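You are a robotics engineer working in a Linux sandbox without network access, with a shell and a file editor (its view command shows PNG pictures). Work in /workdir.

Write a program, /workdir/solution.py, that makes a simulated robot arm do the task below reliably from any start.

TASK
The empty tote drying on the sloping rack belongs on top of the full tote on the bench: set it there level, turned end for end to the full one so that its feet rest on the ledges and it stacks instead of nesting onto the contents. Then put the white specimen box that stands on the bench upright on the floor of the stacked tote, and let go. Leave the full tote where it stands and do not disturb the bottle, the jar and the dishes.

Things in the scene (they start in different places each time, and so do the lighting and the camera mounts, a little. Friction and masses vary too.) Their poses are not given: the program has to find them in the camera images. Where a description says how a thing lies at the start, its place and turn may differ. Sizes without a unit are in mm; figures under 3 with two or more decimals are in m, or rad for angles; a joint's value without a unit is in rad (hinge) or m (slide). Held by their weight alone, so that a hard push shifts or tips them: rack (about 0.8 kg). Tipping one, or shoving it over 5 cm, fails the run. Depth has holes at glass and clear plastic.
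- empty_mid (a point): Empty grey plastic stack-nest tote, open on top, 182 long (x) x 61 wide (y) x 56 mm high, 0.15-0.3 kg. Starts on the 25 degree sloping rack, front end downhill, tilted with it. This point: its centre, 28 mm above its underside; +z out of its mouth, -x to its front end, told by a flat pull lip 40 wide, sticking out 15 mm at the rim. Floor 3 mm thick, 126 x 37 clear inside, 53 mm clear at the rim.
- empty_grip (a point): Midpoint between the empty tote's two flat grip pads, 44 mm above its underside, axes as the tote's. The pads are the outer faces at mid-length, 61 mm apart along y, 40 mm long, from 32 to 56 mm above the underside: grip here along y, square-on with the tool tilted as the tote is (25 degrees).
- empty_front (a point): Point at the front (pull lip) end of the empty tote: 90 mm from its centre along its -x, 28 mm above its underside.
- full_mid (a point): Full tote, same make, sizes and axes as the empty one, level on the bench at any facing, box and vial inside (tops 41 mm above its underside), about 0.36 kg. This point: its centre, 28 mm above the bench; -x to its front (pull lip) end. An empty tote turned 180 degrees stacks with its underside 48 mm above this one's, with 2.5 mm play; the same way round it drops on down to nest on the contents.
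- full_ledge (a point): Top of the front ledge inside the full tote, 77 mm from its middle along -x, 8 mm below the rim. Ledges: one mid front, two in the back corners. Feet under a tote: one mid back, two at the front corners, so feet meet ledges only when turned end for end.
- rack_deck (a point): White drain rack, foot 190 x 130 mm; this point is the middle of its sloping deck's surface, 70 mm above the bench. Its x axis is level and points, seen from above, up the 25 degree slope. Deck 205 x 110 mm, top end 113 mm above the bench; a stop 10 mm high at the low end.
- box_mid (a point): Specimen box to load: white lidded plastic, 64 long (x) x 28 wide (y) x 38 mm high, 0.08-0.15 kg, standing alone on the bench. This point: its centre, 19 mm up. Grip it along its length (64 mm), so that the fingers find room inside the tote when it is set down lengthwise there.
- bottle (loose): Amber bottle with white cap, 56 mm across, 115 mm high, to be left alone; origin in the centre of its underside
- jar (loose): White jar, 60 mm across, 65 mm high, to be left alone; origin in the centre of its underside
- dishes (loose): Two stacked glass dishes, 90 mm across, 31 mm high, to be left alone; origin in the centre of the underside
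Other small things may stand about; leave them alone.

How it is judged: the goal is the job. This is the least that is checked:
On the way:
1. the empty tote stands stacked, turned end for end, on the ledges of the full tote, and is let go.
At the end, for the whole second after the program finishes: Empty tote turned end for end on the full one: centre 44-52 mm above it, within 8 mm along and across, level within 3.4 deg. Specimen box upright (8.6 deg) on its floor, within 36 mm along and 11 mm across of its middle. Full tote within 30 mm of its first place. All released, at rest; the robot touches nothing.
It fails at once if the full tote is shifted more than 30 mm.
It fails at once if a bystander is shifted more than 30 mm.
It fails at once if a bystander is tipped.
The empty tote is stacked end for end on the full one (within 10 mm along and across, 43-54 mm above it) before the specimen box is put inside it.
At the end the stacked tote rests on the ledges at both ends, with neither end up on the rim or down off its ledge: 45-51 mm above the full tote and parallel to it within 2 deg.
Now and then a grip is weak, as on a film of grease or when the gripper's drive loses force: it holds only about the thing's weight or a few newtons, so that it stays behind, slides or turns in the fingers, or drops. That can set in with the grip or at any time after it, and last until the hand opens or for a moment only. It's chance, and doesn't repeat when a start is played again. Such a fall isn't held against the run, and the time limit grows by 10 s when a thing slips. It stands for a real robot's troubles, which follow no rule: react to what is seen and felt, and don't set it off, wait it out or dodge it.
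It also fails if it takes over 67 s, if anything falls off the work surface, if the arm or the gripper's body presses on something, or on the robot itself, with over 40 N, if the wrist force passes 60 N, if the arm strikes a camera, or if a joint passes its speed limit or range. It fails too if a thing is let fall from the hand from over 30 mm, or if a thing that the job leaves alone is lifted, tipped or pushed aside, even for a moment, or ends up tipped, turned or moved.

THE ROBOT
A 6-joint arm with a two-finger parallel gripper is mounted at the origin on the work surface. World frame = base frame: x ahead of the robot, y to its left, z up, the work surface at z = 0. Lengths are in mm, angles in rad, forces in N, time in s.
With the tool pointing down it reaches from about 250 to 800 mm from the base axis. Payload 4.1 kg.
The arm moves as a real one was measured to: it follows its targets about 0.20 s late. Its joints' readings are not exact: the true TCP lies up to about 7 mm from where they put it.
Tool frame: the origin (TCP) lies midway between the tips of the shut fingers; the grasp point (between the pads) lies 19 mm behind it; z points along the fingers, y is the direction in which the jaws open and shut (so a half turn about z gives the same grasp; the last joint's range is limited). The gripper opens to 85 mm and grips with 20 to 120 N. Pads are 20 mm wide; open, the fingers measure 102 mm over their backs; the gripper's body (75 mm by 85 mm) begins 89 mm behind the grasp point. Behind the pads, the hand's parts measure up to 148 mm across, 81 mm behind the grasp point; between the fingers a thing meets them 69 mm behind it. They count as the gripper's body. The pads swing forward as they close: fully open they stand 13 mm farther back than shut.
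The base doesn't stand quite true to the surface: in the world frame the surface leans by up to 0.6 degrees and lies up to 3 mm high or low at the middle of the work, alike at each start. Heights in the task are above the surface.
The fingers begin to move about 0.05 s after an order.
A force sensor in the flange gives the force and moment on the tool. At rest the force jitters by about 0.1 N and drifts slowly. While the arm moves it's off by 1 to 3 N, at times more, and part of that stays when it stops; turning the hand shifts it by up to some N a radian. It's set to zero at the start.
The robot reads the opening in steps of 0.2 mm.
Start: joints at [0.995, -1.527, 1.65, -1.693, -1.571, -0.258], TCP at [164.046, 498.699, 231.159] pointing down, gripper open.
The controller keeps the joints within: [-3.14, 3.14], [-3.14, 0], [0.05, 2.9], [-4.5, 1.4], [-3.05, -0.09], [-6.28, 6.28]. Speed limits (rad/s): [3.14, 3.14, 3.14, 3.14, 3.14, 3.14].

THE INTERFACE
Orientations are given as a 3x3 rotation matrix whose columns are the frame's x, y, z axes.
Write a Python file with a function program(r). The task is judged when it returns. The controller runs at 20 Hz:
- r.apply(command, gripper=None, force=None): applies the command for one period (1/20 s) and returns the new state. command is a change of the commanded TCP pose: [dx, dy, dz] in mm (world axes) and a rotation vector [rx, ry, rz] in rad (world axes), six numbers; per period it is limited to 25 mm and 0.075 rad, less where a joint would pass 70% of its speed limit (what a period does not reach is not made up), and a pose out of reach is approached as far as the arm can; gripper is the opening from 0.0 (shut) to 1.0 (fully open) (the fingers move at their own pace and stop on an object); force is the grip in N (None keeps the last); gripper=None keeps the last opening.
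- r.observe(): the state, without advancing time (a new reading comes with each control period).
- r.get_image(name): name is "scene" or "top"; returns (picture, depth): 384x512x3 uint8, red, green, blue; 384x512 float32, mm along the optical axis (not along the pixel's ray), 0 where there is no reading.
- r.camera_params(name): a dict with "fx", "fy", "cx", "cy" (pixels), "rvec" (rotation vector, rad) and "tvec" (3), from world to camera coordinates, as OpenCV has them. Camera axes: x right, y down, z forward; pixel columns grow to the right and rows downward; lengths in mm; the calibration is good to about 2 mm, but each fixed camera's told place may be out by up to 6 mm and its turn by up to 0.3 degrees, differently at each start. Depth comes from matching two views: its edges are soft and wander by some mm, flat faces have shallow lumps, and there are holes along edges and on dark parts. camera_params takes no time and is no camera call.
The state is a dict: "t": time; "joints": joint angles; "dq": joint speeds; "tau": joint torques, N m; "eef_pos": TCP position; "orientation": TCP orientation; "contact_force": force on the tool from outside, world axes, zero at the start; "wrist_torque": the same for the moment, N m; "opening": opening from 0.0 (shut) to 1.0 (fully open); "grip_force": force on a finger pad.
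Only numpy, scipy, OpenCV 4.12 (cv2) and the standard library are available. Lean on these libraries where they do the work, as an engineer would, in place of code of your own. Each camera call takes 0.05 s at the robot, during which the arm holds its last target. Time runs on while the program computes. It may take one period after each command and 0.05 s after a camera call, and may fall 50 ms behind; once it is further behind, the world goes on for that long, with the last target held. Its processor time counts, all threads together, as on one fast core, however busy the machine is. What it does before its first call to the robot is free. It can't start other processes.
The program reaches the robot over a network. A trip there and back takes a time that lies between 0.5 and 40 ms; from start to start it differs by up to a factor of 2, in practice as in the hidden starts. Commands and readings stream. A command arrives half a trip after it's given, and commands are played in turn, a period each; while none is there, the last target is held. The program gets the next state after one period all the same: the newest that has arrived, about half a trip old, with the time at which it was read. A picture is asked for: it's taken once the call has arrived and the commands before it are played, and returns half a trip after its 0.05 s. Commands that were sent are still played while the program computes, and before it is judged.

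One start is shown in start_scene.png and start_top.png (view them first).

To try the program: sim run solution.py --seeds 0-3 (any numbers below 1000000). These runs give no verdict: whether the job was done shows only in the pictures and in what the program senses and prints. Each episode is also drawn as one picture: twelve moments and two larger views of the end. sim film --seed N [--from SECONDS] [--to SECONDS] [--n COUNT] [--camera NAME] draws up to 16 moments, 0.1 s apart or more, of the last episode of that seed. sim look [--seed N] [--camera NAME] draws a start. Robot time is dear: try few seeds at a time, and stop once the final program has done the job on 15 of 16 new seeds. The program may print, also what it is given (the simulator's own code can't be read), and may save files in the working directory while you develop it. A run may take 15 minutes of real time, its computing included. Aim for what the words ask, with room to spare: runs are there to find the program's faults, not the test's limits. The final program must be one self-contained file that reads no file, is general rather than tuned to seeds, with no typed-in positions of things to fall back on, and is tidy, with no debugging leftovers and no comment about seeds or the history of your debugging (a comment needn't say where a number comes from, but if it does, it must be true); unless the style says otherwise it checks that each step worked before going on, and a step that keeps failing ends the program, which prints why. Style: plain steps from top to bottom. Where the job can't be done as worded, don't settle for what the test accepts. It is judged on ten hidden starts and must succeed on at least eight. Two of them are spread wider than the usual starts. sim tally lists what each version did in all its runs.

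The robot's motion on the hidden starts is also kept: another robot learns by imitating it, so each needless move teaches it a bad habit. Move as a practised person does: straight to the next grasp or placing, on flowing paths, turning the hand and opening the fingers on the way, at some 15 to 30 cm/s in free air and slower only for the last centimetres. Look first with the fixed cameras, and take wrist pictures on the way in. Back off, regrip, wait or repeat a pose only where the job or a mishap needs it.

View /workdir/start_scene.png

View /workdir/start_top.png

```bash
cd /workdir; ls -la; sim --help; sim run --help; sim look --help; sim film --help; nproc; python3 -c "import matplotlib; print(1)"; python3 -V
```

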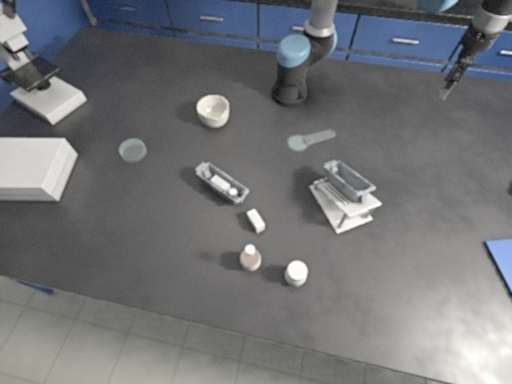

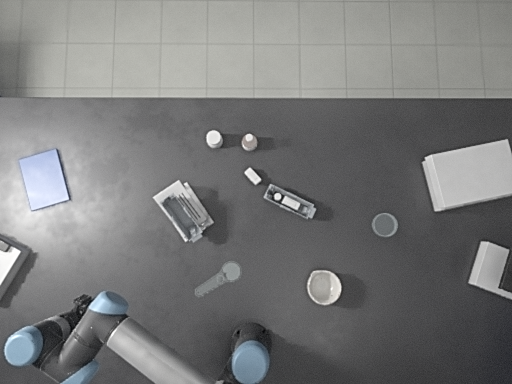

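```text
total 516
drwxr-xr-x  3 agent agent   4096 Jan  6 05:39 .
drwxr-xr-x 23 root  root    4096 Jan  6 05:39 ..
drwxr-xr-x  2 agent agent   4096 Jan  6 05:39 pics
-rw-r--r--  1 agent agent 256708 Jan  1  1970 start_scene.png
-rw-r--r--  1 agent agent 256140 Jan  1  1970 start_top.png
usage: sim [-h] {run,look,film,tally} ...

positional arguments:
  {run,look,film,tally}

options:
  -h, --help            show this help message and exit
usage: sim run [-h] [--seeds SEEDS] [--film] program

positional arguments:
  program

options:
  -h, --help     show this help message and exit
  --seeds SEEDS
  --film
usage: sim look [-h] [--seed SEED] [--camera CAMERA]

options:
  -h, --help       show this help message and exit
  --seed SEED
  --camera CAMERA
usage: sim film [-h] [--seed SEED] [--from START] [--to STOP] [--n N]
                [--camera CAMERA]

options:
  -h, --help       show this help message and exit
  --seed SEED
  --from START
  --to STOP
  --n N
  --camera CAMERA
4
Python 3.13.15
Traceback (most recent call last):
  File "<string>", line 1, in <module>
    import matplotlib; print(1)
    ^^^^^^^^^^^^^^^^^
ModuleNotFoundError: No module named 'matplotlib'
```

```bash
cd /workdir; mkdir -p data; cat > cap.py <<'E'
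import numpy as np, pickle, time, os
def program(r):
    d={'s':r.observe()}
    for n in ('top','scene'):
        d[n]=[r.get_image(n) for _ in range(4)]
        d[n+'_p']=r.camera_params(n)
    k=len(os.listdir('/workdir/data'))
    f='/workdir/data/%d.pkl'%time.time_ns()
    pickle.dump(d,open(f,'wb'))
    print(f,d['s'],d['top_p'],d['scene_p'], r.observe()['t'])
E
time sim run cap.py --seeds 0-7; ls data pics
```

```text
seed 0: ran (1.83 s)
  peaks (forces smoothed over 0.04 s; joint_speed as a share of its limit): {'wrist_N': 0.02, 'joint_speed': 0.0}
  printed:
    /workdir/data/1799214006147055688.pkl {'t': 0.0, 'joints': array([ 0.994872, -1.527108,  1.649652, -1.693188, -1.5708  , -0.258168]), 'dq': array([ 0.00059204, -0.00057363, -0.00136642, -0.00023676, -0.00146808,
            0.00017101]), 'tau': array([-1.75758512e-01, -2.49474364e+01, -2.29229491e+01, -2.52072510e+00,
           -1.99866183e-02,  8.75745857e-03]), 'eef_pos': array([164.04712308, 498.67484015, 231.1361343 ]), 'orientation': array([[ 3.12435990e-01,  9.49938811e-01, -7.98780553e-05],
           [ 9.49938803e-01, -3.12435999e-01, -1.29755312e-04],
           [-1.48216387e-04, -3.53390348e-05, -9.99999988e-01]]), 'contact_force': array([0., 0., 0.]), 'wrist_torque': array([-4.52563967e-05, -6.36771960e-04,  3.85189981e-04]), 'grip_force': 0.0, 'opening': 1.000983606557377} {'fx': 367.9965597341236, 'fy': 367.9965597341236, 'cx': 263.3195616492327, 'cy': 188.7156492352263, 'rvec': array([ 2.15569576, -2.17190952,  0.11635902]), 'tvec': array([ -38.21450469,  575.95713166, 1380.70316661])} {'fx': 297.08176644375834, 'fy': 297.08176644375834, 'cx': 254.0056486205487, 'cy': 194.0440421475072, 'rvec': array([ 1.65883172,  2.16741749, -0.60770756]), 'tvec': array([ 168.47006388, -402.63373055, 1316.93025795])} 0.525
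seed 1: ran (1.77 s)
  peaks (forces smoothed over 0.04 s; joint_speed as a share of its limit): {'wrist_N': 0.02, 'joint_speed': 0.0}
  printed:
    /workdir/data/1799214006067660840.pkl {'t': 0.0, 'joints': array([ 0.994908, -1.527084,  1.649604, -1.693224, -1.570788, -0.258084]), 'dq': array([-0.00047509,  0.00017863, -0.00113882,  0.00034126,  0.00150141,
            0.00151748]), 'tau': array([-1.71010187e-01, -2.49761495e+01, -2.29121118e+01, -2.51747331e+00,
            4.20979113e-03,  2.03895572e-02]), 'eef_pos': array([164.04232257, 498.70779925, 231.1510239 ]), 'orientation': array([[ 3.12481591e-01,  9.49923814e-01, -5.72630875e-05],
           [ 9.49923811e-01, -3.12481595e-01, -7.29006951e-05],
           [-8.71437673e-05, -3.16154451e-05, -9.99999996e-01]]), 'contact_force': array([0., 0., 0.]), 'wrist_torque': array([0.00738055, 0.00492008, 0.00278107]), 'grip_force': 0.0, 'opening': 1.000983606557377} {'fx': 367.9965597341236, 'fy': 367.9965597341236, 'cx': 263.3195616492327, 'cy': 188.7156492352263, 'rvec': array([ 2.13617413, -2.18111022,  0.1198051 ]), 'tvec': array([ -16.96557507,  569.81342835, 1400.70516242])} {'fx': 297.08176644375834, 'fy': 297.08176644375834, 'cx': 254.0056486205487, 'cy': 194.0440421475072, 'rvec': array([ 1.71220989,  2.09936059, -0.60570179]), 'tvec': array([ 130.42885214, -410.65930519, 1294.64228269])} 0.475
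seed 2: ran (1.8 s)
  peaks (forces smoothed over 0.04 s; joint_speed as a share of its limit): {'wrist_N': 0.02, 'joint_speed': 0.0}
  printed:
    /workdir/data/1799214006062933793.pkl {'t': 0.0, 'joints': array([ 0.994944, -1.527084,  1.649628, -1.693188, -1.570824, -0.25806 ]), 'dq': array([-0.00066752, -0.00078484,  0.00116026,  0.00096226,  0.00075368,
           -0.00096369]), 'tau': array([-1.75679851e-01, -2.49954508e+01, -2.29238048e+01, -2.52116161e+00,
           -1.79997685e-02, -1.57738976e-02]), 'eef_pos': array([164.02297764, 498.69116493, 231.13568881]), 'orientation': array([[ 3.12470188e-01,  9.49927565e-01, -5.97392293e-05],
           [ 9.49927554e-01, -3.12470193e-01, -1.42830259e-04],
           [-1.54345129e-04, -1.21177420e-05, -9.99999988e-01]]), 'contact_force': array([0., 0., 0.]), 'wrist_torque': array([-0.0001133 ,  0.00107223,  0.00080856]), 'grip_force': 0.0, 'opening': 1.000983606557377} {'fx': 367.9965597341236, 'fy': 367.9965597341236, 'cx': 263.3195616492327, 'cy': 188.7156492352263, 'rvec': array([ 2.18566815, -2.15680434,  0.14260427]), 'tvec': array([ -50.78235866,  576.53687028, 1407.27113334])} {'fx': 297.08176644375834, 'fy': 297.08176644375834, 'cx': 254.0056486205487, 'cy': 194.0440421475072, 'rvec': array([ 1.65578045,  2.1698572 , -0.64081569]), 'tvec': array([ 190.5267346 , -409.86022892, 1316.83422898])} 0.4917
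seed 3: ran (1.79 s)
  peaks (forces smoothed over 0.04 s; joint_speed as a share of its limit): {'wrist_N': 0.02, 'joint_speed': 0.0}
  printed:
    /workdir/data/1799214005890138045.pkl {'t': 0.0, 'joints': array([ 0.99492 , -1.527084,  1.649592, -1.6932  , -1.570752, -0.258096]), 'dq': array([-0.00092166,  0.00067762,  0.00034782,  0.00126944, -0.00048622,
           -0.0006013 ]), 'tau': array([-1.94006455e-01, -2.50278788e+01, -2.29287378e+01, -2.49659594e+00,
           -7.66706620e-03, -3.14121616e-03]), 'eef_pos': array([164.02531932, 498.71319309, 231.1544933 ]), 'orientation': array([[ 3.12458793e-01,  9.49931310e-01, -9.39908070e-05],
           [ 9.49931310e-01, -3.12458799e-01, -6.33614474e-05],
           [-8.95572775e-05, -6.94869691e-05, -9.99999994e-01]]), 'contact_force': array([0., 0., 0.]), 'wrist_torque': array([-0.0058103 ,  0.00091005,  0.00442934]), 'grip_force': 0.0, 'opening': 1.000983606557377} {'fx': 367.9965597341236, 'fy': 367.9965597341236, 'cx': 263.3195616492327, 'cy': 188.7156492352263, 'rvec': array([ 2.19556927, -2.14599833,  0.08361577]), 'tvec': array([ -29.67652527,  554.50242987, 1419.65899968])} {'fx': 297.08176644375834, 'fy': 297.08176644375834, 'cx': 254.0056486205487, 'cy': 194.0440421475072, 'rvec': array([ 1.67555081,  2.15238637, -0.62269026]), 'tvec': array([ 178.9316039 , -415.92595938, 1316.67177989])} 0.4917
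seed 4: ran (1.8 s)
  peaks (forces smoothed over 0.04 s; joint_speed as a share of its limit): {'wrist_N': 0.02, 'joint_speed': 0.0}
  printed:
    /workdir/data/1799214010606113363.pkl {'t': 0.0, 'joints': array([ 0.994908, -1.527084,  1.649616, -1.693176, -1.570788, -0.258108]), 'dq': array([-0.00034828,  0.00027202, -0.00025999, -0.00028333, -0.00089361,
            0.00053808]), 'tau': array([-1.79498513e-01, -2.50124401e+01, -2.29288358e+01, -2.51247831e+00,
           -3.75820428e-02, -1.19833712e-02]), 'eef_pos': array([164.03192805, 498.69179063, 231.14035743]), 'orientation': array([[ 3.12458789e-01,  9.49931312e-01, -8.99378904e-05],
           [ 9.49931305e-01, -3.12458798e-01, -1.23223227e-04],
           [-1.45155487e-04, -4.69326374e-05, -9.99999988e-01]]), 'contact_force': array([0., 0., 0.]), 'wrist_torque': array([ 0.0010307 , -0.00192775,  0.00902095]), 'grip_force': 0.0, 'opening': 1.000983606557377} {'fx': 367.9965597341236, 'fy': 367.9965597341236, 'cx': 263.3195616492327, 'cy': 188.7156492352263, 'rvec': array([ 2.16286903, -2.13700243,  0.10983135]), 'tvec': array([ -26.08225149,  578.00141794, 1399.3526518 ])} {'fx': 297.08176644375834, 'fy': 297.08176644375834, 'cx': 254.0056486205487, 'cy': 194.0440421475072, 'rvec': array([ 1.67745281,  2.11728295, -0.64625845]), 'tvec': array([ 136.82966695, -382.50454441, 1331.06494121])} 0.4917
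seed 5: ran (1.79 s)
  peaks (forces smoothed over 0.04 s; joint_speed as a share of its limit): {'wrist_N': 0.02, 'joint_speed': 0.0}
  printed:
    /workdir/data/1799214010603164548.pkl {'t': 0.0, 'joints': array([ 0.99492 , -1.52712 ,  1.649604, -1.693248, -1.570776, -0.258144]), 'dq': array([ 0.0002397 ,  0.00153521, -0.00057339, -0.00097183,  0.00029424,
            0.00014674]), 'tau': array([-1.77332638e-01, -2.50525717e+01, -2.29507676e+01, -2.50238604e+00,
           -4.34589389e-02,  1.01930259e-02]), 'eef_pos': array([164.03592902, 498.71593634, 231.17169735]), 'orientation': array([[ 3.12413198e-01,  9.49946310e-01, -3.46525983e-05],
           [ 9.49946311e-01, -3.12413198e-01, -1.60436183e-05],
           [-2.60665051e-05, -2.79058698e-05, -9.99999999e-01]]), 'contact_force': array([0., 0., 0.]), 'wrist_torque': array([-0.00868167, -0.00305344, -0.00074067]), 'grip_force': 0.0, 'opening': 1.000983606557377} {'fx': 367.9965597341236, 'fy': 367.9965597341236, 'cx': 263.3195616492327, 'cy': 188.7156492352263, 'rvec': array([ 2.15546968, -2.18913569,  0.12603683]), 'tvec': array([ -31.45700293,  564.44398644, 1395.14396731])} {'fx': 297.08176644375834, 'fy': 297.08176644375834, 'cx': 254.0056486205487, 'cy': 194.0440421475072, 'rvec': array([ 1.64752929,  2.17513832, -0.60702729]), 'tvec': array([ 188.94382906, -409.52886492, 1307.54882251])} 0.4917
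seed 6: ran (1.81 s)
  peaks (forces smoothed over 0.04 s; joint_speed as a share of its limit): {'wrist_N': 0.02, 'joint_speed': 0.0}
  printed:
    /workdir/data/1799214010690350988.pkl {'t': 0.0, 'joints': array([ 0.994872, -1.52712 ,  1.649604, -1.693212, -1.570836, -0.25806 ]), 'dq': array([-0.00101385,  0.00123706,  0.00029263, -0.00040517, -0.00067574,
            0.00065321]), 'tau': array([-1.86307358e-01, -2.50147511e+01, -2.29252535e+01, -2.49195857e+00,
            2.95594633e-03,  9.79008040e-03]), 'eef_pos': array([164.06934359, 498.68866503, 231.16809809]), 'orientation': array([[ 3.12538587e-01,  9.49905065e-01, -3.93798139e-06],
           [ 9.49905062e-01, -3.12538586e-01, -7.89113832e-05],
           [-7.61890937e-05,  2.09221437e-05, -9.99999997e-01]]), 'contact_force': array([0., 0., 0.]), 'wrist_torque': array([ 0.00107381, -0.00580992,  0.00400615]), 'grip_force': 0.0, 'opening': 1.000983606557377} {'fx': 367.9965597341236, 'fy': 367.9965597341236, 'cx': 263.3195616492327, 'cy': 188.7156492352263, 'rvec': array([ 2.18158763, -2.15921916,  0.10041438]), 'tvec': array([ -49.85361764,  577.71245039, 1400.23135044])} {'fx': 297.08176644375834, 'fy': 297.08176644375834, 'cx': 254.0056486205487, 'cy': 194.0440421475072, 'rvec': array([ 1.69797469,  2.13345418, -0.60015524]), 'tvec': array([ 141.565261  , -413.43370061, 1312.93425927])} 0.5
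seed 7: ran (1.77 s)
  peaks (forces smoothed over 0.04 s; joint_speed as a share of its limit): {'wrist_N': 0.02, 'joint_speed': 0.0}
  printed:
    /workdir/data/1799214010664938420.pkl {'t': 0.0, 'joints': array([ 0.994884, -1.527084,  1.649604, -1.69326 , -1.570788, -0.258132]), 'dq': array([-7.94982514e-04, -3.51090481e-05,  2.60476855e-04,  5.44461330e-04,
            1.09820548e-03, -7.20999351e-04]), 'tau': array([ -0.18006708, -24.99006378, -22.94300131,  -2.47107645,
            -0.0347777 ,  -0.03045229]), 'eef_pos': array([164.06034049, 498.71317765, 231.15462307]), 'orientation': array([[ 3.12458794e-01,  9.49931314e-01, -3.76592306e-05],
           [ 9.49931313e-01, -3.12458796e-01, -4.27062722e-05],
           [-5.23349831e-05, -2.24297321e-05, -9.99999998e-01]]), 'contact_force': array([0., 0., 0.]), 'wrist_torque': array([ 0.00684655, -0.00238642, -0.00632144]), 'grip_force': 0.0, 'opening': 1.000983606557377} {'fx': 367.9965597341236, 'fy': 367.9965597341236, 'cx': 263.3195616492327, 'cy': 188.7156492352263, 'rvec': array([ 2.18013023, -2.1203989 ,  0.11312103]), 'tvec': array([ -33.46272292,  572.91798155, 1381.0981344 ])} {'fx': 297.08176644375834, 'fy': 297.08176644375834, 'cx': 254.0056486205487, 'cy': 194.0440421475072, 'rvec': array([ 1.69710911,  2.13882281, -0.62577914]), 'tvec': array([ 169.08326549, -410.19654579, 1281.28990012])} 0.475
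8 run
data:
1799214005890138045.pkl
1799214006062933793.pkl
1799214006067660840.pkl
1799214006147055688.pkl
1799214010603164548.pkl
1799214010606113363.pkl
1799214010664938420.pkl
1799214010690350988.pkl

pics:

real	0m9.262s
user	0m0.023s
sys	0m0.000s
```

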